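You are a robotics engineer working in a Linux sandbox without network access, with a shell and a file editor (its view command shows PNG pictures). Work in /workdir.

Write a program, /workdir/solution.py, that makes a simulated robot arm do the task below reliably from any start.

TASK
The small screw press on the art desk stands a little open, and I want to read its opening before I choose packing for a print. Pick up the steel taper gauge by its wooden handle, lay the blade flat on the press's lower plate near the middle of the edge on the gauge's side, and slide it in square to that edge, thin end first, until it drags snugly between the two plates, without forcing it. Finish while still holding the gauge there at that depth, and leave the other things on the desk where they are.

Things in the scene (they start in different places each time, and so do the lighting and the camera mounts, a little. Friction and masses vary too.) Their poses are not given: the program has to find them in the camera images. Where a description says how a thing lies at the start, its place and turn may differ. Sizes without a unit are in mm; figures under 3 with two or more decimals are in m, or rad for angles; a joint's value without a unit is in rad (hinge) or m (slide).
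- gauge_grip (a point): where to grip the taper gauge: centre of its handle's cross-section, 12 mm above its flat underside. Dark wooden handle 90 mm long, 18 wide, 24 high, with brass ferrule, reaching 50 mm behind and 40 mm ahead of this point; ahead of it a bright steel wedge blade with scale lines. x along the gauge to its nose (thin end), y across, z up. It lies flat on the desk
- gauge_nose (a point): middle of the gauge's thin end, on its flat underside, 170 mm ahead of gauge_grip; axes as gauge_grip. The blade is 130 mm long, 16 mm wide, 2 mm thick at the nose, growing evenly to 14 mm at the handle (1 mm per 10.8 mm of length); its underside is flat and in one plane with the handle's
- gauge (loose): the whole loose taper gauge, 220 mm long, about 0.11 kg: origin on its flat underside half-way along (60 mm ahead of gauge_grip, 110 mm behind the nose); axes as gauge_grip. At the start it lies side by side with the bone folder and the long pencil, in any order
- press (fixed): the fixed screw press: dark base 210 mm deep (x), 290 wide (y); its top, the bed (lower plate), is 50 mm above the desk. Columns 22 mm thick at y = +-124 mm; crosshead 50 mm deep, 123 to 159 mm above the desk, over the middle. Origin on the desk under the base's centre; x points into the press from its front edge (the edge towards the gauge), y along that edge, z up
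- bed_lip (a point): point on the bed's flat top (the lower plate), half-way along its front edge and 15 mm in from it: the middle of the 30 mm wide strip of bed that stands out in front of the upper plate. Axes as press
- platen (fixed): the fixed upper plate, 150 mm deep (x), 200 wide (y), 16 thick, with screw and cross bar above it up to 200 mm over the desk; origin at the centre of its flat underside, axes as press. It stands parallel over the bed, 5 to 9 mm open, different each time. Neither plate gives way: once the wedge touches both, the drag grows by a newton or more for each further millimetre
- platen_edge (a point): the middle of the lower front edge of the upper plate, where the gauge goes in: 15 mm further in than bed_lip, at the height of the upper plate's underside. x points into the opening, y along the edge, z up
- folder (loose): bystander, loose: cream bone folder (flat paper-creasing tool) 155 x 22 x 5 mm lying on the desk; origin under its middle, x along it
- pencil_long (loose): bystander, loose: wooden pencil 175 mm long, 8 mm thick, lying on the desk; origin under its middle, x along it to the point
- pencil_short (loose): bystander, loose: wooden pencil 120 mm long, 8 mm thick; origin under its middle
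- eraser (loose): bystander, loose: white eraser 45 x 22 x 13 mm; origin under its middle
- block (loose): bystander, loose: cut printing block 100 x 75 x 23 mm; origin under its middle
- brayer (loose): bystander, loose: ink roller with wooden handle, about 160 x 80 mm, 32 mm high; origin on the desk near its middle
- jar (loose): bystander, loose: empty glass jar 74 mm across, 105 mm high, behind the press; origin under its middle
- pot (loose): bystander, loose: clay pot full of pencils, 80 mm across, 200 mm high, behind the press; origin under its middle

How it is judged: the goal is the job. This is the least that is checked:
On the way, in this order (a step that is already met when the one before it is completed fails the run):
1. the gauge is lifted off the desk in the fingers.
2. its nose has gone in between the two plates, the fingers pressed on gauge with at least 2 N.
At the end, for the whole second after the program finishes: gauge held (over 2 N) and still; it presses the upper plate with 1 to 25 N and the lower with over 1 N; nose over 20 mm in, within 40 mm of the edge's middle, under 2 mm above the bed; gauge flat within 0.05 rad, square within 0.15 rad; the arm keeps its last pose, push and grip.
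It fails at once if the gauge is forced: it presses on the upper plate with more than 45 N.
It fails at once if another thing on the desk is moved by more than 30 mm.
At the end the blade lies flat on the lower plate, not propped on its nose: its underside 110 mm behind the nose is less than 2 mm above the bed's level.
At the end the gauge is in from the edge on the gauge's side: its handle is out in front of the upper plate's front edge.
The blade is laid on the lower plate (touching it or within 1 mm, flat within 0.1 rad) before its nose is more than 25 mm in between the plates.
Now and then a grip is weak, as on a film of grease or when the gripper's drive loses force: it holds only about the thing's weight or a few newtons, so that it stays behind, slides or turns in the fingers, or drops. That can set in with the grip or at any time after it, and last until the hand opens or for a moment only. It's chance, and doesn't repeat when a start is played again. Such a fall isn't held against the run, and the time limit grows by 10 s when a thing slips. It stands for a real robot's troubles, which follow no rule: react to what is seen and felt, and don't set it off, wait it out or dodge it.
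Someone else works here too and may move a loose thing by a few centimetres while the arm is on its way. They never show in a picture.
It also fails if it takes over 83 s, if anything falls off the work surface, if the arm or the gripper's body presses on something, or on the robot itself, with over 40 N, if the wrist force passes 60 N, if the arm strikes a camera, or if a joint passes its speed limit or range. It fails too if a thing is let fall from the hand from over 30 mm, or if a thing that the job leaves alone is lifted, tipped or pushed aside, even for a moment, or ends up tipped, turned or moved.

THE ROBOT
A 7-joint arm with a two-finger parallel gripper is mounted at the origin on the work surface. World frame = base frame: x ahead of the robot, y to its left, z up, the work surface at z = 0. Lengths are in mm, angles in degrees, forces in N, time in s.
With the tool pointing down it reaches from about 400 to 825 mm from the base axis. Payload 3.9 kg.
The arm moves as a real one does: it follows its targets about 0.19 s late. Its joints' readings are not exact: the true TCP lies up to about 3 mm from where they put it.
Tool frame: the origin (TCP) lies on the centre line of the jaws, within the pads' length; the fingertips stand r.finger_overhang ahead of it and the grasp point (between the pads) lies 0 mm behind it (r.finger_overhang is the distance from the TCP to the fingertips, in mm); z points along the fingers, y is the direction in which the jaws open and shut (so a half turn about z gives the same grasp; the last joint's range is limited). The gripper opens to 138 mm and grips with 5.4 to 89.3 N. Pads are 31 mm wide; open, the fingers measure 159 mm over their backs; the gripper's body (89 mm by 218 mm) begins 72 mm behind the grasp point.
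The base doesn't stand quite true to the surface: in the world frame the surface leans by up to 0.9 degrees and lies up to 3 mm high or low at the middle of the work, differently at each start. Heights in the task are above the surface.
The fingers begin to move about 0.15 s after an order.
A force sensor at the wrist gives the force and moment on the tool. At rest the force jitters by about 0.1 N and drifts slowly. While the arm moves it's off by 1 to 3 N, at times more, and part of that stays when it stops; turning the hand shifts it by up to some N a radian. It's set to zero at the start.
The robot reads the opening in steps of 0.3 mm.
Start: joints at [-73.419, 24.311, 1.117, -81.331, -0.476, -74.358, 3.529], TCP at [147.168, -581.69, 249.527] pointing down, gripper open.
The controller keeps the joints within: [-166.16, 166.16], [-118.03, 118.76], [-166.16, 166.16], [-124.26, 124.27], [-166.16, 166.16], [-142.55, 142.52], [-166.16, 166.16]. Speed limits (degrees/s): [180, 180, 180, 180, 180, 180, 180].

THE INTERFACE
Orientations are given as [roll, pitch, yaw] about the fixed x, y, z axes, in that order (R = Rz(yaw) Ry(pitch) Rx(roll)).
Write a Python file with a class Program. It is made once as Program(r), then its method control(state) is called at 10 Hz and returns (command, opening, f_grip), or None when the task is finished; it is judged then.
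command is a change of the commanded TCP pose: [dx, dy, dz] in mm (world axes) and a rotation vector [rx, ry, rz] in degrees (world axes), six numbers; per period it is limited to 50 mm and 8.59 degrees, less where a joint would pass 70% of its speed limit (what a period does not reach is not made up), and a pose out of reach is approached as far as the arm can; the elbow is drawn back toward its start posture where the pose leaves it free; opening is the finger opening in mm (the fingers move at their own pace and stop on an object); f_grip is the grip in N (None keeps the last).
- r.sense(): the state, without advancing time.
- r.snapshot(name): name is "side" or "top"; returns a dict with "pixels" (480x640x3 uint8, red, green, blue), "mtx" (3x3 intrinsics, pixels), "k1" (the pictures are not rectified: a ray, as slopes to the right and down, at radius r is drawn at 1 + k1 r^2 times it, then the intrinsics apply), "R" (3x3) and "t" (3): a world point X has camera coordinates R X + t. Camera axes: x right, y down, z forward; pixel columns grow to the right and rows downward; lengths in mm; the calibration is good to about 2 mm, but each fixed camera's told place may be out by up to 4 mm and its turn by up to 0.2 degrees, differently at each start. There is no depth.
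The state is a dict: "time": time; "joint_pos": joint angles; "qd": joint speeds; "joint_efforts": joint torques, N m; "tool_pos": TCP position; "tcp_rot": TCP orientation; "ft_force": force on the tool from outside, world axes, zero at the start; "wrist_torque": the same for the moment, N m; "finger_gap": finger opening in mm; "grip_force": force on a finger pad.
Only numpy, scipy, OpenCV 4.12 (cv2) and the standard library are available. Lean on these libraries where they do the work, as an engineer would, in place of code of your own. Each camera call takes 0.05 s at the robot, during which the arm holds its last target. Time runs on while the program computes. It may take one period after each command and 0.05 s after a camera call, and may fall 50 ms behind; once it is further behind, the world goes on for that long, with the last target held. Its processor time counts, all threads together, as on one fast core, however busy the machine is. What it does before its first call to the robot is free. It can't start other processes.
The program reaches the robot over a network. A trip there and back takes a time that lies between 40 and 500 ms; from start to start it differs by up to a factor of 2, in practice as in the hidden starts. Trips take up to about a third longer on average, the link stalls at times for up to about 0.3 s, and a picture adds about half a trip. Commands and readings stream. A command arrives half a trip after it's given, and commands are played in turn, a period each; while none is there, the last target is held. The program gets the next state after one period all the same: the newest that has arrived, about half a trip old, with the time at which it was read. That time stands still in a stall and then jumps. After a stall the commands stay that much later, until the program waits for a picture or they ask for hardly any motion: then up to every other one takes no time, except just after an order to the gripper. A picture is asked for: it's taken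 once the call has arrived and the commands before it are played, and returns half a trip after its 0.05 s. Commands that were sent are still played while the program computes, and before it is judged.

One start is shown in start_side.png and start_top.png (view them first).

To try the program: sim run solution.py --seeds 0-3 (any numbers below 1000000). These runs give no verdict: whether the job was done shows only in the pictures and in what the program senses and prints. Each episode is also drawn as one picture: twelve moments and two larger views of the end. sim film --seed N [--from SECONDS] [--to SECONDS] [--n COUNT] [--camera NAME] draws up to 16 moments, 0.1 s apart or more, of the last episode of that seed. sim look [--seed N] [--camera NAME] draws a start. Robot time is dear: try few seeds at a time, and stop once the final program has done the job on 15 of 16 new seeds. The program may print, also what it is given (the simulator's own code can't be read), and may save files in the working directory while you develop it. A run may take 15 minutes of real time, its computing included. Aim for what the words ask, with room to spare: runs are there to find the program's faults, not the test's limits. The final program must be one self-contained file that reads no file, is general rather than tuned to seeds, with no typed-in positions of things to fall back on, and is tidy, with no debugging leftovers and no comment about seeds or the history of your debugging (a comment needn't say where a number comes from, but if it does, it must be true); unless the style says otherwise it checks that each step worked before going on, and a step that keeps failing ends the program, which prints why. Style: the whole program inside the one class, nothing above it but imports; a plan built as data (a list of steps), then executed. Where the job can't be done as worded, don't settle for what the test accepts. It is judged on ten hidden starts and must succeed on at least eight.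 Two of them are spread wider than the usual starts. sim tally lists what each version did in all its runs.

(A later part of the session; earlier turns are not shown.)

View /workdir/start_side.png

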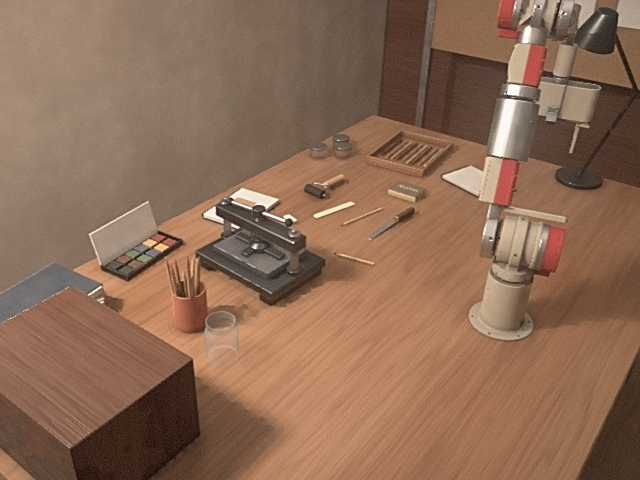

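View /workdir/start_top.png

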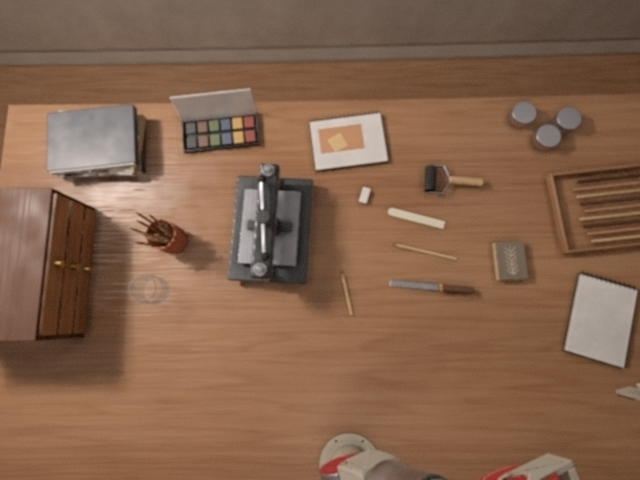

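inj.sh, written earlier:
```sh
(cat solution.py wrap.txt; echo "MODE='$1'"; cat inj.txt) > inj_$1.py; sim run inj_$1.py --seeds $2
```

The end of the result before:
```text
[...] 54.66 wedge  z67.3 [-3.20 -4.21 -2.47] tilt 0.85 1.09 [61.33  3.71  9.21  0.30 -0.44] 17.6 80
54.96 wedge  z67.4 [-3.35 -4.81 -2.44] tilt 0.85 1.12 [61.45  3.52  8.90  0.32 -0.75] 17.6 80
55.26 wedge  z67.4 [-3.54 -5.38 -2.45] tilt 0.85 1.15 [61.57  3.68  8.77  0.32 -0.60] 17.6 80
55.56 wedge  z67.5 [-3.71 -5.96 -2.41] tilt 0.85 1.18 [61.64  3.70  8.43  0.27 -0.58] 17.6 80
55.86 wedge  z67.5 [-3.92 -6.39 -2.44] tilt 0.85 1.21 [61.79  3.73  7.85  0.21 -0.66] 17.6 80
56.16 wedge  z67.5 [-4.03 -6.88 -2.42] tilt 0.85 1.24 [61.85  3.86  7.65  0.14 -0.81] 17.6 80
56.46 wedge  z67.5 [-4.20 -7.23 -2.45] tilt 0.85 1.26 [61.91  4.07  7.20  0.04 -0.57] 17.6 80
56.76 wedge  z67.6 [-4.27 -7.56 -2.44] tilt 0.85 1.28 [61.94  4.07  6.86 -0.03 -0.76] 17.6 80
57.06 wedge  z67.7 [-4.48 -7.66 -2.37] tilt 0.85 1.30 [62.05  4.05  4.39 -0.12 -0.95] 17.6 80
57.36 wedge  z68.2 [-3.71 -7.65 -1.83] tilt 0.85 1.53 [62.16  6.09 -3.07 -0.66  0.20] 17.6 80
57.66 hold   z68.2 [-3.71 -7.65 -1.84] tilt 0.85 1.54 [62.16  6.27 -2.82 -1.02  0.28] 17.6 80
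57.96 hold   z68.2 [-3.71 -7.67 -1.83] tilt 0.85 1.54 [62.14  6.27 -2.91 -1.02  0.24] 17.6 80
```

```bash
cd /workdir && cat > off.py <<'E'
import pickle,glob,numpy as np,os
for f in sorted(glob.glob('log/*_*.pkl'),key=os.path.getmtime)[-19:]:
  log,pics=pickle.load(open(f,'rb'))
  e=np.array([l['tool_pos'][2]-l['target'][2] for l in log]); tz=np.array([l['target'][2] for l in log]); tag=[l['tag'] for l in log]
  fb=[i for i,t in enumerate(tag) if t=='feel bed']
  if not fb or 'lay' not in tag: continue
  last=fb[-1]; i0=last
  while tag[i0-1]=='feel bed': i0-=1
  k=next(i for i in range(i0+5,last) if tz[i]<tz[i-1]-.5)
  fd=[i for i,t in enumerate(tag) if t=='feel desk']; j=fd[0]
  m=next(i for i in range(j,len(log)) if tz[i+1]>tz[i])
  D=(np.median(e[j-6:j-1])-np.median(e[m-6:m-2]))/10
  X=np.array([l['x'] for l in log[last:] if l['x']])
  lay=X[(X[:,0]>3)&(X[:,0]<15)]
  print(f,'sight %.2f used %.2f true %.2f'%(e[i0],e[k-1],np.median(e[last-6:last-1])-4*D),'D %.2f'%D,'| lay Fz %.1f M %.2f | end'%(lay[:,2].mean(),lay[:,3].mean()),np.round(X[-3:].mean(0),1),'dz cmd %.1f'%(tz[-1]-tz[last+25]),'err %.1f'%e[-1])
E
python3 off.py
```

```text
log/560_196.pkl sight 0.01 used -0.13 true -0.00 D 0.46 | lay Fz 2.3 M 0.08 | end [64.8  5.5 -2.6 -0.9 -0.2] dz cmd 0.1 err 0.1
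log/471_237.pkl sight 0.05 used 0.07 true 0.87 D 0.46 | lay Fz 3.4 M 0.04 | end [55.7  6.2  1.2 -0.6  0.9] dz cmd 1.2 err 0.2
log/511_271.pkl sight 0.07 used 0.10 true 0.07 D 0.54 | lay Fz 2.1 M 0.04 | end [72.1  5.1 -0.8 -0.5  0.9] dz cmd -0.1 err 0.0
log/578_171.pkl sight 0.54 used 1.65 true 0.59 D 0.59 | lay Fz 5.3 M 0.13 | end [65.5  5.6 -0.2 -0.6  1.2] dz cmd 1.4 err 0.6
log/515_131.pkl sight 1.50 used 1.40 true 1.06 D 0.58 | lay Fz 3.1 M 0.11 | end [74.7  4.8 -2.5 -0.6 -0.6] dz cmd 0.2 err 1.2
log/592_150.pkl sight 0.03 used 0.40 true 0.03 D 0.52 | lay Fz 3.2 M 0.14 | end [55.2  4.8 -0.4 -0.5 -0.2] dz cmd 0.4 err 0.3
log/497_180.pkl sight -0.09 used -0.35 true 0.07 D 0.51 | lay Fz 1.9 M 0.11 | end [42.2  6.8  4.1  0.6 -0.2] dz cmd -0.0 err 0.2
log/575_219.pkl sight 0.02 used 0.16 true 0.03 D 0.48 | lay Fz 2.3 M 0.08 | end [52.   0.3  1.4  0.1 -0.1] dz cmd -0.1 err 0.1
log/460_296.pkl sight 0.55 used 0.09 true 0.12 D 0.56 | lay Fz 3.2 M 0.03 | end [41.1  7.2  1.1 -0.4  0.3] dz cmd -0.1 err 0.3
log/547_175.pkl sight -0.05 used 0.17 true 0.02 D 0.45 | lay Fz 2.8 M 0.15 | end [69.9  3.9 -0.6 -0.1 -0.4] dz cmd 0.2 err 0.1
log/549_238.pkl sight 0.16 used 0.20 true 0.17 D 0.57 | lay Fz 5.4 M 0.13 | end [45.2  5.9  7.6 -0.3 -0.1] dz cmd 2.6 err -1.4
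log/574_238.pkl sight 0.47 used 0.21 true 0.20 D 0.46 | lay Fz 2.6 M 0.03 | end [39.7  4.5  1.5 -0.2  0.7] dz cmd 0.5 err 0.3
log/561_221.pkl sight 0.58 used 0.59 true 0.58 D 0.61 | lay Fz 3.2 M 0.03 | end [62.   5.3  0.7 -0.5 -0.4] dz cmd 0.4 err 0.7
log/567_209.pkl sight 0.03 used 0.06 true -0.02 D 0.47 | lay Fz 3.0 M 0.16 | end [56.1  5.8  3.1  0.4 -0.2] dz cmd 0.9 err 0.2
log/513_178.pkl sight 0.08 used 0.07 true 0.05 D 0.61 | lay Fz 3.9 M -0.01 | end [71.4  4.8 -2.  -0.6  0.3] dz cmd 0.3 err 0.1
log/526_158.pkl sight -0.12 used 0.27 true -0.15 D 0.53 | lay Fz 4.5 M 0.10 | end [61.3  4.2 -1.2 -0.4  0.2] dz cmd 0.5 err -0.0
log/563_142.pkl sight 0.24 used 1.82 true 0.24 D 0.46 | lay Fz 7.0 M 0.27 | end [62.1  6.2 -2.9 -1.   0.2] dz cmd 3.7 err -1.8
log/535_154.pkl sight -0.00 used 0.06 true 0.02 D 0.57 | lay Fz 3.2 M 0.17 | end [66.2  5.6  2.1  0.5 -0.3] dz cmd 0.8 err 0.2
```

```bash
cd /workdir && python3 - <<'E'
from ed import *
rep('''        self.zero = self.wrench(4)
        over_lip =''','''        self.zero = self.wrench(4)
        offset = self.state["tool_pos"][2] - self.target[2]
        over_lip =''')
rep('''        offset = self.state["tool_pos"][2] - self.target[2]
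        level = self.desk_z + self.BED''','''        level = self.desk_z + self.BED''')
rep("height = touch - offset - self","height = touch + self.TOUCH_GIVE - offset - self")
rep('''    STAND_OFF = 45.0 ''','''    TOUCH_GIVE = 0.2      # how far the hand has gone on by the time a touch is felt
    STAND_OFF = 45.0 ''')
E
cat inj.txt
```

```text

_B2=Program
class Program(_B2):
    weak=False; used=False; n=0
    def control(self,s):
        if self.weak and MODE!='drop' and self.tag=='set_down': s=dict(s,grip_force=80.)
        elif self.weak and MODE!='drop':
            z=self.z0; s=dict(s,grip_force=80.,ft_force=z[:3]+.25*(s['ft_force']-z[:3]),wrist_torque=z[3:]+.25*(s['wrist_torque']-z[3:]))
        c=super().control(s)
        if c is None: return c
        self.n=self.n+1 if self.tag=={'drop':'carry','wedge':'wedge','bed':'sight'}[MODE] else (self.n+1 if self.weak else 0)
        if not self.used and self.n=={'drop':12,'wedge':3,'bed':1}[MODE]:
            self.weak=self.used=True; self.z0=self.zero.copy() if MODE=='wedge' else self.wrench(3); print('inject',MODE,s['time'])
        if self.weak and (c[1]>20 or MODE=='drop' and self.n>16): self.weak=False
        if self.weak: c=(c[0],24. if MODE=='drop' else c[1],5.4)
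        return c
```

```bash
cd /workdir && python3 - <<'E'
from ed import *
rep("if self.load(3)[2] < 2.5:","if self.load(3)[2] < 3.5:")
E
sed -i "s/'bed':'sight'}/'bed':'sight','lift':'lift'}/; s/'bed':1}/'bed':1,'lift':3}/; s/        if self.weak and MODE!='drop' and self.tag/        if MODE=='lift': s=dict(s,grip_force=15.) if self.weak else s\n        elif self.weak and MODE!='drop' and self.tag/" inj.txt
sh inj.sh lift 208 2>&1 | cut -c1-600; sh inj.sh bed 209 2>&1 | cut -c1-900
```

```text
seed 208: ran (67.81 s, 0.19 s of it while the program computed)
  peaks (forces smoothed over 0.04 s; joint_speed as a share of its limit): {'wrist_N': 14.96, 'joint_speed': 0.38}
  printed:
    inject lift 15.3083
    16.9 s, lift: the grip is only 15.0 N
    The gauge is snug, 74 mm in: roughly 8.9 mm open.
    501_132 gauge [ 536. -232. -102.] press yaw 91 desk -0.7 gh 13.6
    survey@0.0 hover@1.0 confirm@6.8 trk(-0.00,0.22) trk(0.93,0.93) straddle@7.9 feel desk@10.2 grasp@14.1 lift@15.1 set_down@16.9 release@24.7 feel desk@25.6 grasp@28.6 lift@29.6 top(0.52@0,lvl 0.52) side(0.51@-4,lvl 0.51) carry@32.5 sight@38.0 top(1.00@-4,lvl 1.00) side(0.54@-4,lvl 0.54) reach 162.5 feel bed@39.1 early 1.9 pitch 0.46 lay@44.9 seat@51.7 wedge@51.7 hold@65.5 verify@66.1
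    end depth,drag,Fz,M,lat 74.33 5.00 -1.69 -0.30 -0.19 max drag 5.8 Fz range -1.9 6.0 first contact at depth -5 tilt cmd -0.45 meas -0.29
seed 208 drawn, picture: /workdir/pics/film_49_208.png
1 run
seed 209: ran (80.31 s, 0.41 s of it while the program computed)
  peaks (forces smoothed over 0.04 s; joint_speed as a share of its limit): {'wrist_N': 20.31, 'joint_speed': 0.29}
  printed:
    inject bed 21.225
    30.9 s, feel bed: the nose did not find the bed
    The gauge is snug, 68 mm in: roughly 8.2 mm open.
    537_297 gauge [442.  30.  56.] press yaw 76 desk 3.2 gh 14.4
    survey@0.0 hover@1.0 confirm@7.0 trk(0.81,0.81) trk(0.95,0.95) straddle@8.1 feel desk@10.4 grasp@14.4 lift@15.4 top(1.00@-4,lvl 1.00) side(0.87@4,lvl 0.87) carry@18.5 sight@21.2 top(0.82@2,lvl 0.82) side(0.92@2,lvl 0.92) reach 155.5 feel bed@22.4 withdraw@30.9 set_down@33.5 release@41.4 feel desk@42.2 grasp@46.9 lift@47.9 top(0.67@-4,lvl 0.67) side(0.78@0,lvl 0.78) carry@50.7 sight@52.8 top(0.81@-2,lvl 0.81) side(0.79@2,lvl 0.79) reach 158.0 feel bed@53.9 early -0.1 pitch -0.00 lay@59.5 seat@66.3 wedge@66.3 hold@78.0 verify@78.6
    end depth,drag,Fz,M,lat 67.69 5.14 -0.97 -0.46 0.62 max drag 5.2 Fz range -1.0 6.0 first contact at depth -8 tilt cmd 0.03 meas 0.24
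seed 209 drawn, picture: /workdir/pics/film_50_209.png
1 run
```

```bash
cd /workdir && python3 show.py 537_297 2 39 48 | cut -c1-120; python3 show.py 501_132 2 22.5 30 | cut -c1-120
```

```text
39.05 set_down z24.0 [ 1.46 -0.55  3.61] tilt -0.00 0.06 [-0.05  0.50  1.41 -0.00 -0.01 -0.01] 17.9 80
39.25 set_down z23.1 [ 1.46 -0.58  3.61] tilt -0.00 0.06 [ 0.43  0.37  1.46  0.00 -0.01 -0.01] 17.9 80
39.45 set_down z22.4 [ 1.47 -0.52  3.80] tilt -0.00 0.06 [-0.22  0.21  3.73  0.07  0.09 -0.02] 17.9 80
39.65 set_down z22.3 [ 1.51 -0.57 -7.57] tilt -0.00 0.06 [-1.79  0.49 12.20  0.19  0.46 -0.02] 17.9 80
39.85 set_down z21.7 [ 1.57 -0.55 -2.15] tilt -0.00 0.06 [-2.78  0.87 12.45  0.26  0.59 -0.02] 17.9 80
40.05 set_down z21.5 [ 1.51 -0.58 -2.38] tilt -0.00 0.02 [ 0.23 -0.66 -0.54  0.01 -0.05 -0.01] 17.9 80
40.25 set_down z25.6 [-4.12 -0.69  1.75] tilt -0.00 0.48 [-0.51 -0.07  1.17 -0.01  0.12  0.01] 17.9 80
40.45 set_down z25.6 [-1.45 -0.22  1.73] tilt -0.00 0.20 [ 0.37  0.75 -0.50  0.00 -0.02  0.01] 17.9 80
40.65 set_down z25.7 [ 0.17 -0.10  1.84] tilt -0.00 0.04 [-1.11 -0.03 -0.06 -0.01  0.03 -0.01] 17.9 80
40.85 set_down z26.1 [1.66 0.31 2.25] tilt -0.00 -0.07 [ 0.16  0.08  0.21 -0.01  0.00 -0.00] 17.9 80
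41.05 set_down z25.4 [ 1.54 -0.36  1.53] tilt -0.00 0.02 [-0.00 -0.15  0.04 -0.00  0.00 -0.01] 17.9 80
41.25 set_down z24.9 [ 1.41 -0.45  1.07] tilt -0.00 0.05 [ 0.03 -0.24  0.22 -0.01 -0.01 -0.00] 17.9 80
41.45 release z24.8 [ 1.32 -0.48  0.92] tilt -0.00 0.07 [ 0.23 -0.05  0.18 -0.00 -0.01 -0.01] 17.9 5
41.65 release z24.8 [ 1.34 -0.50  0.93] tilt -0.00 0.07 [ 0.12 -0.10  0.18 -0.01 -0.01  0.00] 17.9 5
41.85 release z24.9 [ 1.48 -0.48  1.01] tilt -0.00 0.06 [ 0.15 -0.30  1.28  0.02 -0.04 -0.00] 22.4 0
42.05 release z24.8 [ 1.37 -0.47  0.98] tilt -0.00 0.07 [-0.14 -0.14  1.52  0.02  0.01 -0.01] 41.6 0
42.25 feel desk z24.9 [ 1.49 -0.47  1.53] tilt -0.00 0.06 [ 0.04  0.01 -0.01 -0.00  0.00  0.00] 41.9 0
42.45 feel desk z24.8 [ 1.40 -0.49  2.49] tilt -0.00 0.07 [-0.61 -0.23 -0.08 -0.01  0.02 -0.00] 41.9 0
42.65 feel desk z24.9 [ 1.47 -0.44  3.53] tilt -0.00 0.06 [-0.43 -0.17  0.11  0.00 -0.00 -0.00] 41.9 0
42.85 feel desk z24.4 [ 1.70 -0.51  4.03] tilt -0.00 0.05 [-0.30 -0.14 -0.06 -0.01  0.03  0.01] 41.9 0
43.05 feel desk z23.6 [ 2.18 -0.54  4.21] tilt -0.00 0.05 [-0.17  0.05 -0.19  0.01  0.01  0.02] 41.9 0
43.25 feel desk z22.7 [ 2.55 -0.42  4.36] tilt -0.00 0.02 [ 0.09 -0.43 -0.12 -0.01  0.01 -0.00] 41.9 0
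43.45 feel desk z21.9 [ 2.98 -0.34  4.54] tilt -0.00 -0.01 [-0.02 -0.24 -0.31  0.02  0.01 -0.00] 41.9 0
43.65 feel desk z21.1 [ 3.47 -0.84  4.73] tilt -0.00 -0.03 [ 0.04 -0.26 -0.26 -0.01  0.01  0.00] 41.9 0
43.85 feel desk z20.2 [ 3.94 -1.15  4.87] tilt -0.00 -0.06 [ 0.45 -0.51  0.61  0.01 -0.02 -0.01] 41.9 0
44.05 feel desk z18.5 [ 1.99 -1.10  4.18] tilt -0.00 0.05 [-0.32 -0.04 -0.22  0.01  0.01 -0.01] 41.9 0
44.25 feel desk z17.3 [ 1.62 -0.66  3.98] tilt -0.00 0.05 [-0.30  0.06  0.22 -0.00  0.00  0.00] 41.9 0
44.45 feel desk z16.3 [ 1.49 -0.56  3.91] tilt -0.00 0.06 [-0.08 -0.08 -0.46 -0.00  0.01  0.01] 41.9 0
44.65 feel desk z15.3 [ 1.45 -0.53  3.90] tilt -0.00 0.06 [-0.13 -0.15 -0.33  0.00  0.01  0.00] 41.9 0
44.85 feel desk z14.3 [ 1.45 -0.55  3.94] tilt -0.00 0.06 [-0.18 -0.13  1.52  0.03  0.07 -0.00] 41.9 1
45.05 feel desk z14.1 [ 1.45 -0.51 -8.57] tilt -0.00 0.07 [-1.59 -0.25 10.34  0.09  0.63  0.01] 41.9 5
45.25 feel desk z14.1 [ 1.46 -0.54 -2.64] tilt -0.00 0.08 [-2.60  0.21 18.12  0.29  1.10  0.01] 41.9 9
45.45 feel desk z14.3 [ 1.42 -0.54 -2.39] tilt -0.00 0.03 [ 0.05 -0.60  0.31 -0.04 -0.04  0.00] 41.9 0
45.65 feel desk z18.4 [-2.66 -0.14  1.65] tilt -0.00 0.32 [-0.55 -0.39  0.30  0.00  0.02 -0.00] 41.9 0
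45.85 feel desk z18.3 [-0.60  0.17  1.61] tilt -0.00 0.10 [-0.20  0.31 -0.51  0.01 -0.03 -0.01] 41.9 0
46.05 feel desk z18.4 [ 0.32 -0.21  1.71] tilt -0.00 0.03 [-0.39 -0.36 -0.11 -0.01  0.01 -0.00] 41.9 0
46.25 feel desk z19.0 [ 1.34 -0.30  2.25] tilt -0.00 -0.01 [-0.36 -0.46 -0.02  0.01  0.00 -0.01] 41.9 0
46.45 feel desk z18.3 [ 1.43 -0.42  1.61] tilt -0.00 0.02 [-0.22 -0.42 -0.37  0.01  0.02 -0.00] 41.9 0
46.65 feel desk z17.8 [ 1.35 -0.45  1.13] tilt -0.00 0.06 [-0.41 -0.56 -0.33  0.01  0.01 -0.01] 41.9 0
46.85 grasp  z17.7 [ 1.33 -0.49  0.96] tilt -0.00 0.07 [-0.39 -0.28 -0.49  0.01  0.01 -0.01] 41.9 0
47.05 grasp  z17.7 [ 1.30 -0.49  0.94] tilt -0.00 0.07 [-0.34 -0.33 -0.41  0.01  0.01 -0.01] 41.9 0
47.25 grasp  z17.7 [ 1.35 -0.49  0.95] tilt -0.00 0.07 [-0.34 -0.30 -0.23  0.01  0.02 -0.01] 41.9 0
47.45 grasp  z17.6 [ 1.30 -0.48  0.92] tilt -0.00 0.07 [-0.28 -0.65 -0.84 -0.01  0.08 -0.00] 17.6 80
47.65 grasp  z17.6 [ 1.32 -0.46  0.93] tilt -0.00 0.07 [-0.53 -0.29 -0.04  0.02  0.04  0.00] 17.6 80
47.85 lift   z17.7 [ 1.31 -0.48 -0.49] tilt -0.00 0.07 [-0.29 -0.30  0.05  0.02  0.04 -0.00] 17.6 80
22.62 set_down z15.4 [ 0.17 -0.26  2.70] tilt 0.00 0.01 [-0.21 -0.53  0.32 -0.00  0.00  0.01] 17.9 15
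22.82 set_down z14.5 [ 0.20 -0.21  2.70] tilt 0.00 0.02 [-0.21 -0.49  0.52  0.01 -0.01  0.01] 17.9 15
23.02 set_down z13.6 [ 0.19 -0.27  2.71] tilt 0.00 0.01 [-0.33 -0.39  0.42 -0.00 -0.01  0.00] 17.9 15
23.22 set_down z12.7 [ 0.19 -0.32  2.71] tilt 0.00 0.01 [-0.43 -0.39  0.41 -0.00 -0.00  0.01] 17.9 15
23.41 set_down z12.6 [ 0.29 -0.59 -7.50] tilt 0.00 -0.02 [-0.77  0.90  5.35  0.25  0.16 -0.01] 17.9 15
23.62 set_down z12.5 [ 0.29 -0.58 -7.58] tilt 0.00 -0.03 [-2.23  1.45 11.98  0.40  0.53 -0.01] 17.9 15
23.82 set_down z12.1 [ 0.29 -0.63 -1.96] tilt 0.00 -0.03 [-2.57  1.50 11.35  0.38  0.53  0.02] 17.9 15
24.02 set_down z12.3 [ 0.17 -0.61 -1.84] tilt 0.00 -0.02 [ 1.19 -1.17 -0.39 -0.09 -0.18  0.01] 17.9 15
24.22 set_down z13.4 [-3.38  0.90 -0.67] tilt 0.00 0.09 [ 0.26 -0.02 -0.92  0.00 -0.02 -0.01] 17.9 15
24.42 set_down z13.6 [-0.88 -0.15 -0.45] tilt 0.00 0.01 [-0.20 -0.65  0.55 -0.00 -0.01  0.02] 17.9 15
24.62 set_down z13.5 [-0.73 -0.01 -0.56] tilt 0.00 0.01 [-0.12 -0.45  0.07  0.02  0.00  0.01] 17.9 15
24.82 release z13.6 [-0.63  0.06 -0.54] tilt 0.00 0.00 [-0.08 -0.62  0.18  0.00 -0.02  0.01] 17.9 5
25.02 release z13.7 [-0.45 -0.03 -0.39] tilt 0.00 -0.01 [-0.42 -0.35 -0.02 -0.00  0.00  0.01] 17.9 5
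25.22 release z14.1 [-0.24 -0.16  0.04] tilt 0.00 -0.02 [-0.11 -0.82  0.63 -0.02 -0.02  0.01] 22.4 0
25.41 release z14.2 [-0.15  0.01  0.14] tilt 0.00 0.01 [-0.17 -0.65  1.00 -0.01 -0.01  0.01] 41.6 0
25.62 feel desk z14.3 [-0.15 -0.02  0.67] tilt 0.00 0.01 [ 0.03 -0.13 -0.04 -0.00  0.00 -0.00] 41.9 0
25.82 feel desk z14.2 [-0.16 -0.03  1.65] tilt 0.00 0.00 [-0.03  0.13  0.09 -0.00  0.00  0.00] 41.9 0
26.02 feel desk z14.2 [-0.19  0.01  2.64] tilt 0.00 0.01 [-0.03  0.32  0.03  0.01  0.01 -0.00] 41.9 0
26.22 feel desk z14.6 [ 0.49 -0.31  3.97] tilt 0.00 -0.01 [ 0.17  0.29  0.16  0.01  0.02 -0.00] 41.9 0
26.42 feel desk z14.6 [ 1.28 -0.60  4.99] tilt 0.00 -0.03 [-0.01  0.50  0.02 -0.01  0.01 -0.00] 41.9 0
26.62 feel desk z14.6 [ 1.94 -0.83  5.98] tilt 0.00 -0.05 [ 0.01  0.51 -0.03  0.01  0.01 -0.01] 41.9 0
26.81 feel desk z12.8 [ 1.75 -0.79  5.18] tilt 0.00 -0.04 [ 0.26 -0.20  0.34  0.01  0.03  0.00] 41.9 0
27.02 feel desk z10.8 [ 1.81 -0.87  4.19] tilt 0.00 -0.04 [ 0.59 -0.18  0.13  0.01  0.01 -0.01] 41.9 0
27.22 feel desk z10.3 [ 1.86 -0.90 -8.50] tilt 0.00 -0.04 [-0.42  1.10  6.58  0.19  0.35 -0.03] 41.9 3
27.42 feel desk z10.2 [ 1.86 -0.91 -8.58] tilt 0.00 -0.04 [-1.56  1.78 12.48  0.42  0.74 -0.03] 41.9 6
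27.62 feel desk z10.2 [ 1.86 -0.91 -2.61] tilt 0.00 -0.04 [-2.03  2.47 16.20  0.56  0.95 -0.04] 41.9 8
27.82 feel desk z10.7 [ 1.20 -0.48 -2.12] tilt 0.00 -0.01 [ 0.88  0.20  0.25  0.01 -0.04 -0.01] 41.9 0
28.02 feel desk z12.7 [-1.68  0.75 -0.03] tilt 0.00 0.08 [ 0.06  0.56 -0.11  0.00 -0.03 -0.01] 41.9 0
28.22 feel desk z12.9 [ 0.27 -0.16  0.14] tilt 0.00 0.00 [-0.19  0.19  0.67 -0.00 -0.00  0.00] 41.9 0
28.42 feel desk z12.8 [ 0.58 -0.11  0.06] tilt 0.00 0.02 [-0.30  0.58  0.31  0.02  0.02 -0.00] 41.9 0
28.62 grasp  z12.9 [ 0.64 -0.12  0.08] tilt 0.00 0.01 [-0.09  0.54  0.63  0.01  0.00 -0.00] 41.9 0
28.82 grasp  z12.8 [ 0.75 -0.20  0.05] tilt 0.00 0.01 [-0.03  0.53  0.51  0.00 -0.01 -0.01] 41.9 0
29.02 grasp  z12.8 [ 0.75 -0.22  0.05] tilt 0.00 0.01 [-0.26  0.54  0.49  0.00  0.00  0.00] 41.9 0
29.21 grasp  z12.8 [ 0.54 -0.11  0.06] tilt 0.00 0.01 [ 1.87  0.66  1.79  0.09  0.04 -0.01] 17.6 81
29.42 grasp  z13.1 [0.65 0.11 0.29] tilt 0.00 0.02 [-0.20  0.47 -0.75  0.01  0.01 -0.00] 17.6 80
29.62 lift   z12.8 [ 0.41  0.28 -1.32] tilt 0.00 0.01 [-0.07  0.03 -0.51  0.00  0.02 -0.00] 17.6 80
29.82 lift   z12.8 [  0.42   0.27 -10.74] tilt 0.00 0.01 [ 0.01  0.05 -0.10 -0.01 -0.00  0.00] 17.6 80
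```

```bash
cd /workdir && awk 'length>102{print FILENAME": "FNR": "length}' solution.py; python3 - <<'E'
import re
s=open('solution.py').read()
for n in set(re.findall(r'def (\w+)',s))|set(re.findall(r'\b[A-Z][A-Z_]{3,}\b',s))|set(re.findall(r'self\.(\w+)',s)):
    if len(re.findall(r'\b'+n+r'\b',s))<2: print('once',n)
E
diff v15.py solution.py | grep '^>' | cut -c3-
```

```text
solution.py: 233: 105
solution.py: 258: 104
solution.py: 389: 106
solution.py: 673: 105
solution.py: 750: 106
solution.py: 773: 104
solution.py: 783: 104
once MORPH_OPEN
once TM_CCORR_NORMED
once control
once INPAINT_TELEA
once __init__
once INTER_LINEAR
once BORDER_REPLICATE
once MORPH_TOPHAT
once MORPH_ELLIPSE
    TIME_TO_LAY, TIME_TO_GRASP = 22.0, 15.0  # about what it takes to do these again
    TOUCH_GIVE = 0.2      # how far the hand has gone on by the time a touch is felt
            self.Step("verify", self.verify_snug, [self.check_time, self.withdraw], "sight"),
        matches = [self.track_gauge(self.views[name], views[name]) for name in views]
        in_place = any(there > 0.5 and there > best - 0.02 for there, best in matches)
        elsewhere = any(best > max(0.35, there + 0.3) for there, best in matches)
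        self.require(self.seen_twice or (in_place and not elsewhere),
        yield from self.lift_off(touch + 2.5)
        yield from self.close_fingers()
        self.grip_height = self.state["tool_pos"][2] - self.desk_z
        self.grip_tilt = self.state["tcp_rot"][1]
        offset = self.state["tool_pos"][2] - self.target[2]
        height = touch + self.TOUCH_GIVE - offset - self.nose_reach * np.radians(pitch)
        self.require(sunk < 1.2 or not self.time_for(self.TIME_TO_LAY), "the blade does not lie flat")
        self.check_grip(share=0.25)
        self.require(squeeze < 20 and -5 < lift < 12, "the blade pries at the plates")
    def time_for(self, seconds):
        return self.state["time"] + seconds < self.TIME_LIMIT

    def check_time(self):
        """A wedged blade is only taken out if there is time to put it in again."""
        yield from ()
        self.require(self.time_for(self.TIME_TO_LAY), "there is no time to try again")
        yield from self.open_fingers(min(self.choose_opening(), 42.0))
        yield from self.wait(2)
        self.zero = self.wrench(2)
        touch = yield from self.creep(level + 8, 14, landed)
        if touch is None:
            touch = yield from self.creep(level - 12, 4.5, landed)
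        self.require(touch is not None, "the gauge did not meet the desk")
        yield from self.lift_off(touch + 1.5)
        yield from self.open_fingers(32.0)
    def open_fingers(self, opening):
        self.opening = opening
        for _ in range(20):
            yield from self.wait(1)
            if self.state["finger_gap"] > opening - 3:
                return
        raise self.Fault("the fingers do not open")

        for _ in range(20):
            if self.state["finger_gap"] < self.HANDLE_WIDTH + 3:
                yield from self.wait(4)
                self.check_grip()
                return
        raise self.Lost(f"the fingers stop {self.state['finger_gap']:.0f} mm apart; "
                        "the gauge may be lying on its side")
    def check_grip(self, share=0.6):
        self.require(force > share * self.GRIP_FORCE, f"the grip is only {force:.1f} N")
            slipped = abs(early) > bound + 3
            self.require(not (slipped and self.time_for(self.TIME_TO_GRASP + self.TIME_TO_LAY)),
                         "the gauge has slipped in the fingers")
            self.first_probe = 0.0 if slipped else early
    def lift_off(self, height):
        """Rises clear of the desk, so that no fingertip scrapes over it when the fingers move.

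        The joints stick in contact, so the arm is first given a short tug beyond that height.
        """
        for tug in (6, 9, 12):
            yield self.steer(self.at_height(height + tug))
            yield from self.wait(2)
            yield self.steer(self.at_height(height))
            yield from self.settle()
            if self.load(3)[2] < 3.5:
                return
        raise self.Fault("the hand does not come clear of the desk")

        lack = (np.maximum(26 - self.room(points).min(axis=1), 0)
        """How well the gauge's earlier picture matches in its old place, and how well nearby."""
        match = np.nan_to_num(match)
        return match[reach - 1:reach + 2, reach - 1:reach + 2].max(), match.max()
```

```bash
cd /workdir && python3 - <<'E'
from ed import *
rep('''        self.zero = self.wrench(3) - np.r_[self.GAUGE_WEIGHT * self.UP, 0, 0, 0]
        yield from self.close_fingers()
''','''        self.zero = self.wrench(3) - np.r_[self.GAUGE_WEIGHT * self.UP, 0, 0, 0]
        for _ in range(self.TRIES):
            fault = yield from self.attempt([self.close_fingers])
            if fault is None:
                return
            yield from self.open_fingers(32.0)
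        raise fault
''')
E
awk 'length>100{print FNR": "$0}' solution.py
```

```text
233:             touch = yield from self.creep(expected - 14, 4, lambda load: self.pitch_moment(load) < -0.08)
258:             yield self.slide(10 if self.depth(self.target[:3]) < self.clear_depth else self.SLIDE_SPEED)
267:         self.require(sunk < 1.2 or not self.time_for(self.TIME_TO_LAY), "the blade does not lie flat")
360:             goal = self.target - np.r_[(self.depth(self.target[:3]) - wedged_at) * self.inward, 0, 0]
394:         self.require(self.state["finger_gap"] > self.HANDLE_WIDTH / 2, "the fingers are empty", self.Lost)
588:         spot = self.place(self.press, [(nose_x - self.nose_reach, asides[nearest.argmax()], 0)])[0, 0]
601:         """The hand's yaw for the grasp, chosen with that at the press to keep the wrist in range."""
625:         return max((46.0, 42.0, 38.0, 34.0), key=lambda w: min(self.finger_room(self.gauge, w)[0], 7))
678:         inside, outside = (self.sample(view, channel, self.place(poses, edges[:, :3] + s * edges[:, 3:]))
728:         wood, steel, brass = (self.along(view, "yellow", pose, xs) for xs in (handle, blade, ferrule))
755:                 fits.append((self.blade_likeness(view, pose)[0] * self.handle_likeness(view, pose), pose))
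778:             poses = np.r_[grid[row, column, :2], 0] + self.lattice(shifts, shifts, np.arange(0, 180, 6))
788:         box = self.lattice([self.TAIL - margin, self.NOSE + margin], [-9 - margin, 9 + margin], [0, 24])
839:         grey, light = (self.read(view[c] - self.bare_desk[name][c], pixels.reshape(len(line), -1, 2))
```

```bash
cd /workdir && python3 - <<'E'
from ed import *
rep('''        touch = yield from self.creep(expected + 7, 9, lambda load: self.pitch_moment(load) < -0.16)
        if touch is None:
            touch = yield from self.creep(expected - 14, 4, lambda load: self.pitch_moment(load) < -0.08)
''','''        touch = yield from self.creep(expected + 7, 9, lambda load: self.pitch_moment(load) < -0.16)
        if touch is None:
            touch = yield from self.creep(expected - 14, 4,
                                          lambda load: self.pitch_moment(load) < -0.08)
''')
rep('''            yield self.slide(10 if self.depth(self.target[:3]) < self.clear_depth else self.SLIDE_SPEED)
''','''            free = self.depth(self.target[:3]) < self.clear_depth
            yield self.slide(10 if free else self.SLIDE_SPEED)
''')
rep('''not self.time_for(self.TIME_TO_LAY), "the blade''','''not self.time_for(self.TIME_TO_LAY),
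                     "the blade''')
rep('''            goal = self.target - np.r_[(self.depth(self.target[:3]) - wedged_at) * self.inward, 0, 0]
''','''            back = self.depth(self.target[:3]) - wedged_at
            goal = self.target - np.r_[back * self.inward, 0, 0]
''')
rep('''/ 2, "the fingers are empty", self.Lost)''','''/ 2,
                     "the fingers are empty", self.Lost)''')
rep('''        spot = self.place(self.press, [(nose_x - self.nose_reach, asides[nearest.argmax()], 0)])[0, 0]
''','''        aside = asides[nearest.argmax()]
        spot = self.place(self.press, [(nose_x - self.nose_reach, aside, 0)])[0, 0]
''')
rep("The hand's yaw for the grasp, chosen with that at the press to keep the wrist in range.","The hand's yaw for the grasp, chosen with that at the press to suit the wrist's range.")
rep('''34.0), key=lambda w''','''34.0),
                   key=lambda w''')
rep('''        inside, outside = (self.sample(view, channel, self.place(poses, edges[:, :3] + s * edges[:, 3:]))
                           for s in (-reach, reach))''','''        points, normals = edges[:, :3], edges[:, 3:]
        inside, outside = (self.sample(view, channel, self.place(poses, points + s * normals))
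                           for s in (-reach, reach))''')
rep('''pose, xs) for xs in (handle''','''pose, xs)
                              for xs in (handle''')
rep('''                fits.append((self.blade_likeness(view, pose)[0] * self.handle_likeness(view, pose), pose))
''','''                likeness = self.blade_likeness(view, pose)[0] * self.handle_likeness(view, pose)
                fits.append((likeness, pose))
''')
rep('''        shifts = np.arange(-36, 37, 12)
''','''        shifts = np.arange(-36, 37, 12)
        around = self.lattice(shifts, shifts, np.arange(0, 180, 6))
''')
rep("0] + self.lattice(shifts, shifts, np.arange(0, 180, 6))","0] + around")
rep('''margin], [-9 - margin''','''margin],
                           [-9 - margin''')
rep('''        grey, light = (self.read(view[c] - self.bare_desk[name][c], pixels.reshape(len(line), -1, 2))
                       .reshape(pixels.shape[:3]) for c in ("grey", "light"))''','''        rows = pixels.reshape(len(line), -1, 2)
        grey, light = (self.read(view[c] - self.bare_desk[name][c], rows).reshape(pixels.shape[:3])
                       for c in ("grey", "light"))''')
E
awk 'length>100{print FNR": "$0}' solution.py; sh inj.sh wedge 210 2>&1 | cut -c1-900
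```

```text
seed 210: ran (70.43 s, 0.42 s of it while the program computed)
  peaks (forces smoothed over 0.04 s; joint_speed as a share of its limit): {'wrist_N': 12.12, 'joint_speed': 0.35}; upsets: ['gauge was moved 23 mm at 2.7 s']
  printed:
    7.1 s, confirm: the gauge is not seen where it was
    inject wedge 46.4917
    62.3 s, wedge: the handle slides in the fingers
    The gauge is snug, 55 mm in: roughly 7.1 mm open.
    491_213 gauge [ 522. -256.  261.] press yaw 93 desk 1.9 gh 13.9
    survey@0.0 hover@0.8 confirm@6.3 trk(0.05,0.36) trk(0.30,0.82) stand_aside@7.1 survey@9.6 hover@10.6 confirm@15.3 trk(0.17,0.25) trk(0.94,0.94) straddle@16.2 feel desk@18.5 grasp@21.8 lift@22.7 top(0.33@20,lvl 0.30) side(0.20@8,lvl 0.19) carry@25.5 sight@30.9 top(1.00@28,lvl 0.92) side(0.62@-4,lvl 0.62) reach 149.5 feel bed@31.8 early -4.6 pitch -0.91 lay@39.5 seat@46.3 wedge@46.3 regrip@62.3 seat@67.0 wedge@67.0 hold@68.2 verify@68.8
    end depth,drag,Fz,M,lat 54.75 5.07 -2.63 -0.68 -0.55 max drag 11.2 Fz range -3.0 5.7 first contact at depth -7 tilt cmd 0.92 meas 1.20
seed 210 drawn, picture: /workdir/pics/film_51_210.png
1 run
```

```bash
cd /workdir && sim run solution.py --seeds 300-307 2>&1 | cut -c1-300
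```

```text
seed 300: ran (70.67 s, 0.59 s of it while the program computed)
  peaks (forces smoothed over 0.04 s; joint_speed as a share of its limit): {'wrist_N': 17.45, 'joint_speed': 0.37}; upsets: ['gauge was moved 15 mm at 3.0 s']
  printed:
    8.0 s, confirm: the gauge is not seen where it was
    27.4 s, carry: the grip is only 18.2 N
    The gauge is snug, 59 mm in: roughly 7.4 mm open.
seed 301: ran (50.64 s, 0.49 s of it while the program computed)
  peaks (forces smoothed over 0.04 s; joint_speed as a share of its limit): {'wrist_N': 9.67, 'joint_speed': 0.42}; upsets: ['gauge was moved 23 mm at 2.7 s']
  printed:
    6.7 s, confirm: the gauge is not seen where it was
    23.1 s, grasp: the grip is only 15.7 N
    The gauge is snug, 41 mm in: roughly 5.8 mm open.
seed 302: ran (55.65 s, 0.41 s of it while the program computed)
  peaks (forces smoothed over 0.04 s; joint_speed as a share of its limit): {'wrist_N': 9.47, 'joint_speed': 0.45}; upsets: ['gauge was moved 35 mm at 2.7 s']
  printed:
    6.5 s, confirm: the gauge is not seen where it was
    The gauge is snug, 69 mm in: roughly 8.4 mm open.
seed 303: ran (51.68 s, 0.23 s of it while the program computed)
  peaks (forces smoothed over 0.04 s; joint_speed as a share of its limit): {'wrist_N': 9.44, 'joint_speed': 0.36}
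  printed:
    The gauge is snug, 57 mm in: roughly 7.2 mm open.
seed 304: ran (45.9 s, 0.23 s of it while the program computed)
  peaks (forces smoothed over 0.04 s; joint_speed as a share of its limit): {'wrist_N': 13.21, 'joint_speed': 0.32}
  printed:
    The gauge is snug, 44 mm in: roughly 6.0 mm open.
seed 305: ran (65.01 s, 0.58 s of it while the program computed)
  peaks (forces smoothed over 0.04 s; joint_speed as a share of its limit): {'wrist_N': 10.88, 'joint_speed': 0.31}; upsets: ['gauge was moved 32 mm at 3.2 s']
  printed:
    8.8 s, confirm: the gauge is not seen where it was
    27.3 s, grasp: the grip is only 9.6 N
    The gauge is snug, 80 mm in: roughly 9.4 mm open.
seed 306: ran (60.03 s, 0.4 s of it while the program computed)
  peaks (forces smoothed over 0.04 s; joint_speed as a share of its limit): {'wrist_N': 9.91, 'joint_speed': 0.25}; upsets: ['gauge was moved 31 mm at 2.7 s']
  printed:
    8.1 s, confirm: the gauge is not seen where it was
    The gauge is snug, 81 mm in: roughly 9.5 mm open.
seed 307: ran (48.71 s, 0.33 s of it while the program computed)
  peaks (forces smoothed over 0.04 s; joint_speed as a share of its limit): {'wrist_N': 12.54, 'joint_speed': 0.22}
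  printed:
    The gauge is snug, 64 mm in: roughly 7.9 mm open.
seed 300 drawn, picture: /workdir/pics/film_59_300.png
seed 301 drawn, picture: /workdir/pics/film_59_301.png
seed 302 drawn, picture: /workdir/pics/film_59_302.png
seed 303 drawn, picture: /workdir/pics/film_59_303.png
seed 304 drawn, picture: /workdir/pics/film_59_304.png
seed 305 drawn, picture: /workdir/pics/film_59_305.png
seed 306 drawn, picture: /workdir/pics/film_59_306.png
seed 307 drawn, picture: /workdir/pics/film_59_307.png
8 run
```

```bash
cd /workdir && sim run solution.py --seeds 308-315 2>&1 | cut -c1-300
```

View /workdir/pics/film_59_300.png

```text
seed 308: ran (83.8 s, 0.74 s of it while the program computed)
  peaks (forces smoothed over 0.04 s; joint_speed as a share of its limit): {'wrist_N': 11.69, 'joint_speed': 0.32}; upsets: ['gauge was moved 21 mm at 2.1 s']
  printed:
    7.2 s, confirm: the gauge is not seen where it was
    34.2 s, feel bed: the nose landed too high
    The gauge is snug, 77 mm in: roughly 9.1 mm open.
seed 309: ran (45.24 s, 0.33 s of it while the program computed)
  peaks (forces smoothed over 0.04 s; joint_speed as a share of its limit): {'wrist_N': 13.81, 'joint_speed': 0.3}
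  printed:
    The gauge is snug, 62 mm in: roughly 7.7 mm open.
seed 310: ran (42.13 s, 0.38 s of it while the program computed)
  peaks (forces smoothed over 0.04 s; joint_speed as a share of its limit): {'wrist_N': 10.03, 'joint_speed': 0.29}
  printed:
    The gauge is snug, 49 mm in: roughly 6.5 mm open.
seed 311: ran (54.03 s, 0.4 s of it while the program computed)
  peaks (forces smoothed over 0.04 s; joint_speed as a share of its limit): {'wrist_N': 13.74, 'joint_speed': 0.29}
  printed:
    The gauge is snug, 82 mm in: roughly 9.6 mm open.
seed 312: ran (60.2 s, 0.5 s of it while the program computed)
  peaks (forces smoothed over 0.04 s; joint_speed as a share of its limit): {'wrist_N': 14.29, 'joint_speed': 0.36}; upsets: ['gauge was moved 31 mm at 3.4 s']
  printed:
    8.8 s, confirm: the gauge is not seen where it was
    The gauge is snug, 40 mm in: roughly 5.7 mm open.
seed 313: ran (51.85 s, 0.39 s of it while the program computed)
  peaks (forces smoothed over 0.04 s; joint_speed as a share of its limit): {'wrist_N': 14.13, 'joint_speed': 0.3}; upsets: ['gauge was moved 16 mm at 2.4 s']
  printed:
    7.3 s, confirm: the gauge is not seen where it was
    The gauge is snug, 44 mm in: roughly 6.0 mm open.
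seed 314: ran (50.78 s, 0.49 s of it while the program computed)
  peaks (forces smoothed over 0.04 s; joint_speed as a share of its limit): {'wrist_N': 12.27, 'joint_speed': 0.34}; upsets: ['gauge was moved 18 mm at 2.4 s']
  printed:
    6.7 s, confirm: the gauge is not seen where it was
    The gauge is snug, 51 mm in: roughly 6.7 mm open.
seed 315: ran (43.83 s, 0.17 s of it while the program computed)
  peaks (forces smoothed over 0.04 s; joint_speed as a share of its limit): {'wrist_N': 12.08, 'joint_speed': 0.28}
  printed:
    The gauge is snug, 43 mm in: roughly 5.9 mm open.
seed 308 drawn, picture: /workdir/pics/film_67_308.png
seed 309 drawn, picture: /workdir/pics/film_67_309.png
seed 310 drawn, picture: /workdir/pics/film_67_310.png
seed 311 drawn, picture: /workdir/pics/film_67_311.png
seed 312 drawn, picture: /workdir/pics/film_67_312.png
seed 313 drawn, picture: /workdir/pics/film_67_313.png
seed 314 drawn, picture: /workdir/pics/film_67_314.png
seed 315 drawn, picture: /workdir/pics/film_67_315.png
8 run
```

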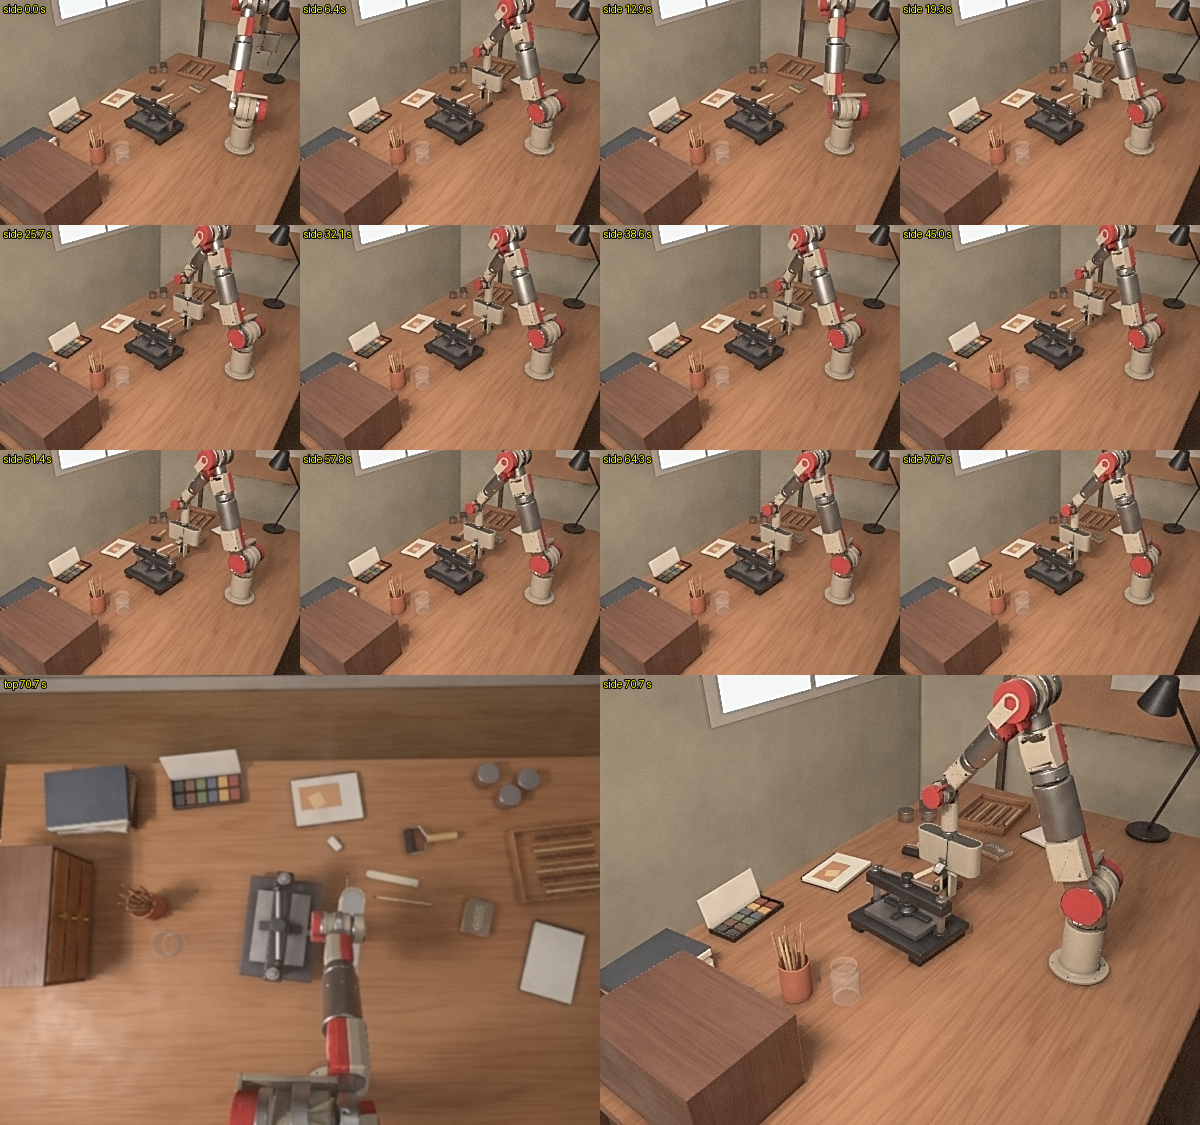

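```bash
cd /workdir && sim tally | tail -8; head -8 solution.py; grep -n '#' solution.py; grep -nE 'open\(|pickle|seed|debug' solution.py
```

View /workdir/pics/film_67_308.png

```text
version 13, inj_bed.py: 1 runs, on seeds 14; peak wrist force 11 N, highest fall 0 mm, largest shift of a thing to be left alone 10 mm
version 14, inj_drop.py: 1 runs, on seeds 12; peak wrist force 22 N, highest fall 29 mm, largest shift of a thing to be left alone 38 mm
version 15, dev.py: 8 runs, on seeds 200-207; peak wrist force 40 N, highest fall 1 mm, largest shift of a thing to be left alone 1 mm
version 16, dev.py: 3 runs, on seeds 200,203,207; peak wrist force 12 N, highest fall 0 mm, largest shift of a thing to be left alone 0 mm
version 17, inj_lift.py: 1 runs, on seeds 208; peak wrist force 15 N, highest fall 0 mm, largest shift of a thing to be left alone 0 mm
version 18, inj_bed.py: 1 runs, on seeds 209; peak wrist force 20 N, highest fall 0 mm, largest shift of a thing to be left alone 0 mm
version 19, inj_wedge.py: 1 runs, on seeds 210; peak wrist force 12 N, highest fall 0 mm, largest shift of a thing to be left alone 5 mm
version 20, solution.py as it stands: 16 runs, on seeds 300-315; peak wrist force 17 N, highest fall 0 mm, largest shift of a thing to be left alone 0 mm
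from collections import Counter, deque, namedtuple

import cv2
import numpy as np
from scipy.spatial.transform import Rotation


class Program:
25:    TIME_TO_LAY, TIME_TO_GRASP = 22.0, 15.0  # about what it takes to do these again
29:    # The gauge, along its axis from gauge_grip, and the press, from its centre.
34:    SHALLOWEST, DEEPEST = 32.5, 75.8  # depths of the nose for openings of 5 and 9 mm
36:    GRIP_AHEAD = 12.0     # the pads cover gauge_grip, but lie nearer the balance point
38:    SENSOR_ABOVE = 177.0  # moments are reported about a point this far above the TCP
39:    WRIST_RANGE = 152.0   # the last joint's range, less a margin
40:    INNER_REACH = 412.0   # how near the base the elbow lets the hand come, with a margin
42:    LIFT = 50.0           # clears everything that lies in front of the press
44:    PROBE_TILT = 2.0      # nose down, so that it is the nose that feels for the bed
45:    TOUCH_GIVE = 0.2      # how far the hand has gone on by the time a touch is felt
46:    STAND_OFF = 45.0      # from the nose to the bed's edge while the gauge is turned
48:    BED_LOAD = 1.2        # keeps the blade on the bed while it slides
74:    # ------------------------------------------------------------------ plan
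136:    # ------------------------------------------------------------------ steps
299:    # ------------------------------------------------------------------ recovery
376:    # ------------------------------------------------------------------ hand and force
471:    # ------------------------------------------------------------------ motion
554:    # ------------------------------------------------------------------ geometry
648:    # ------------------------------------------------------------------ pictures
```

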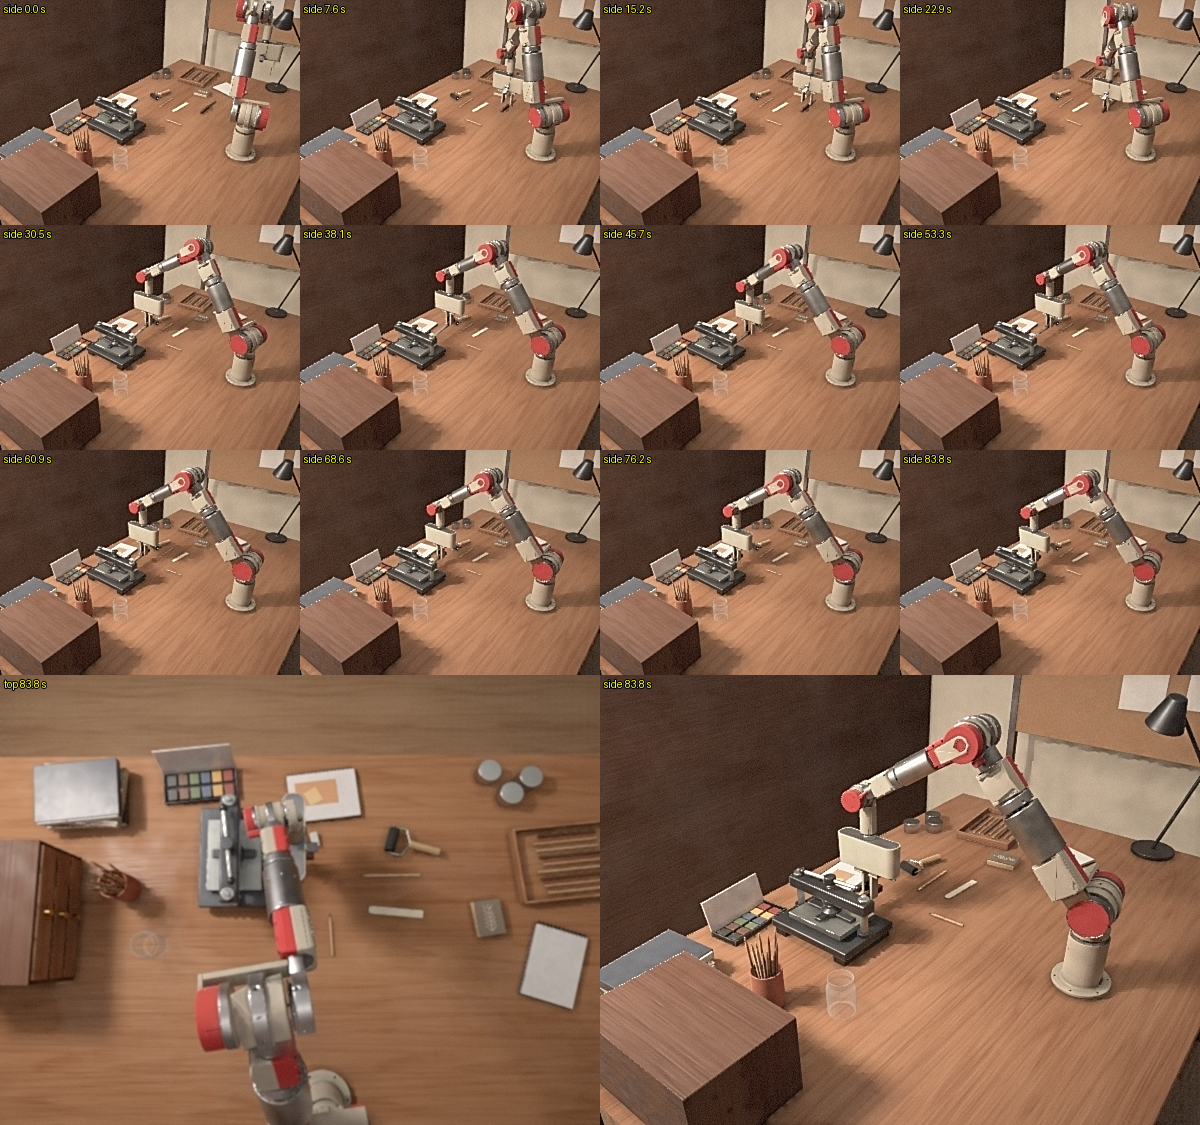

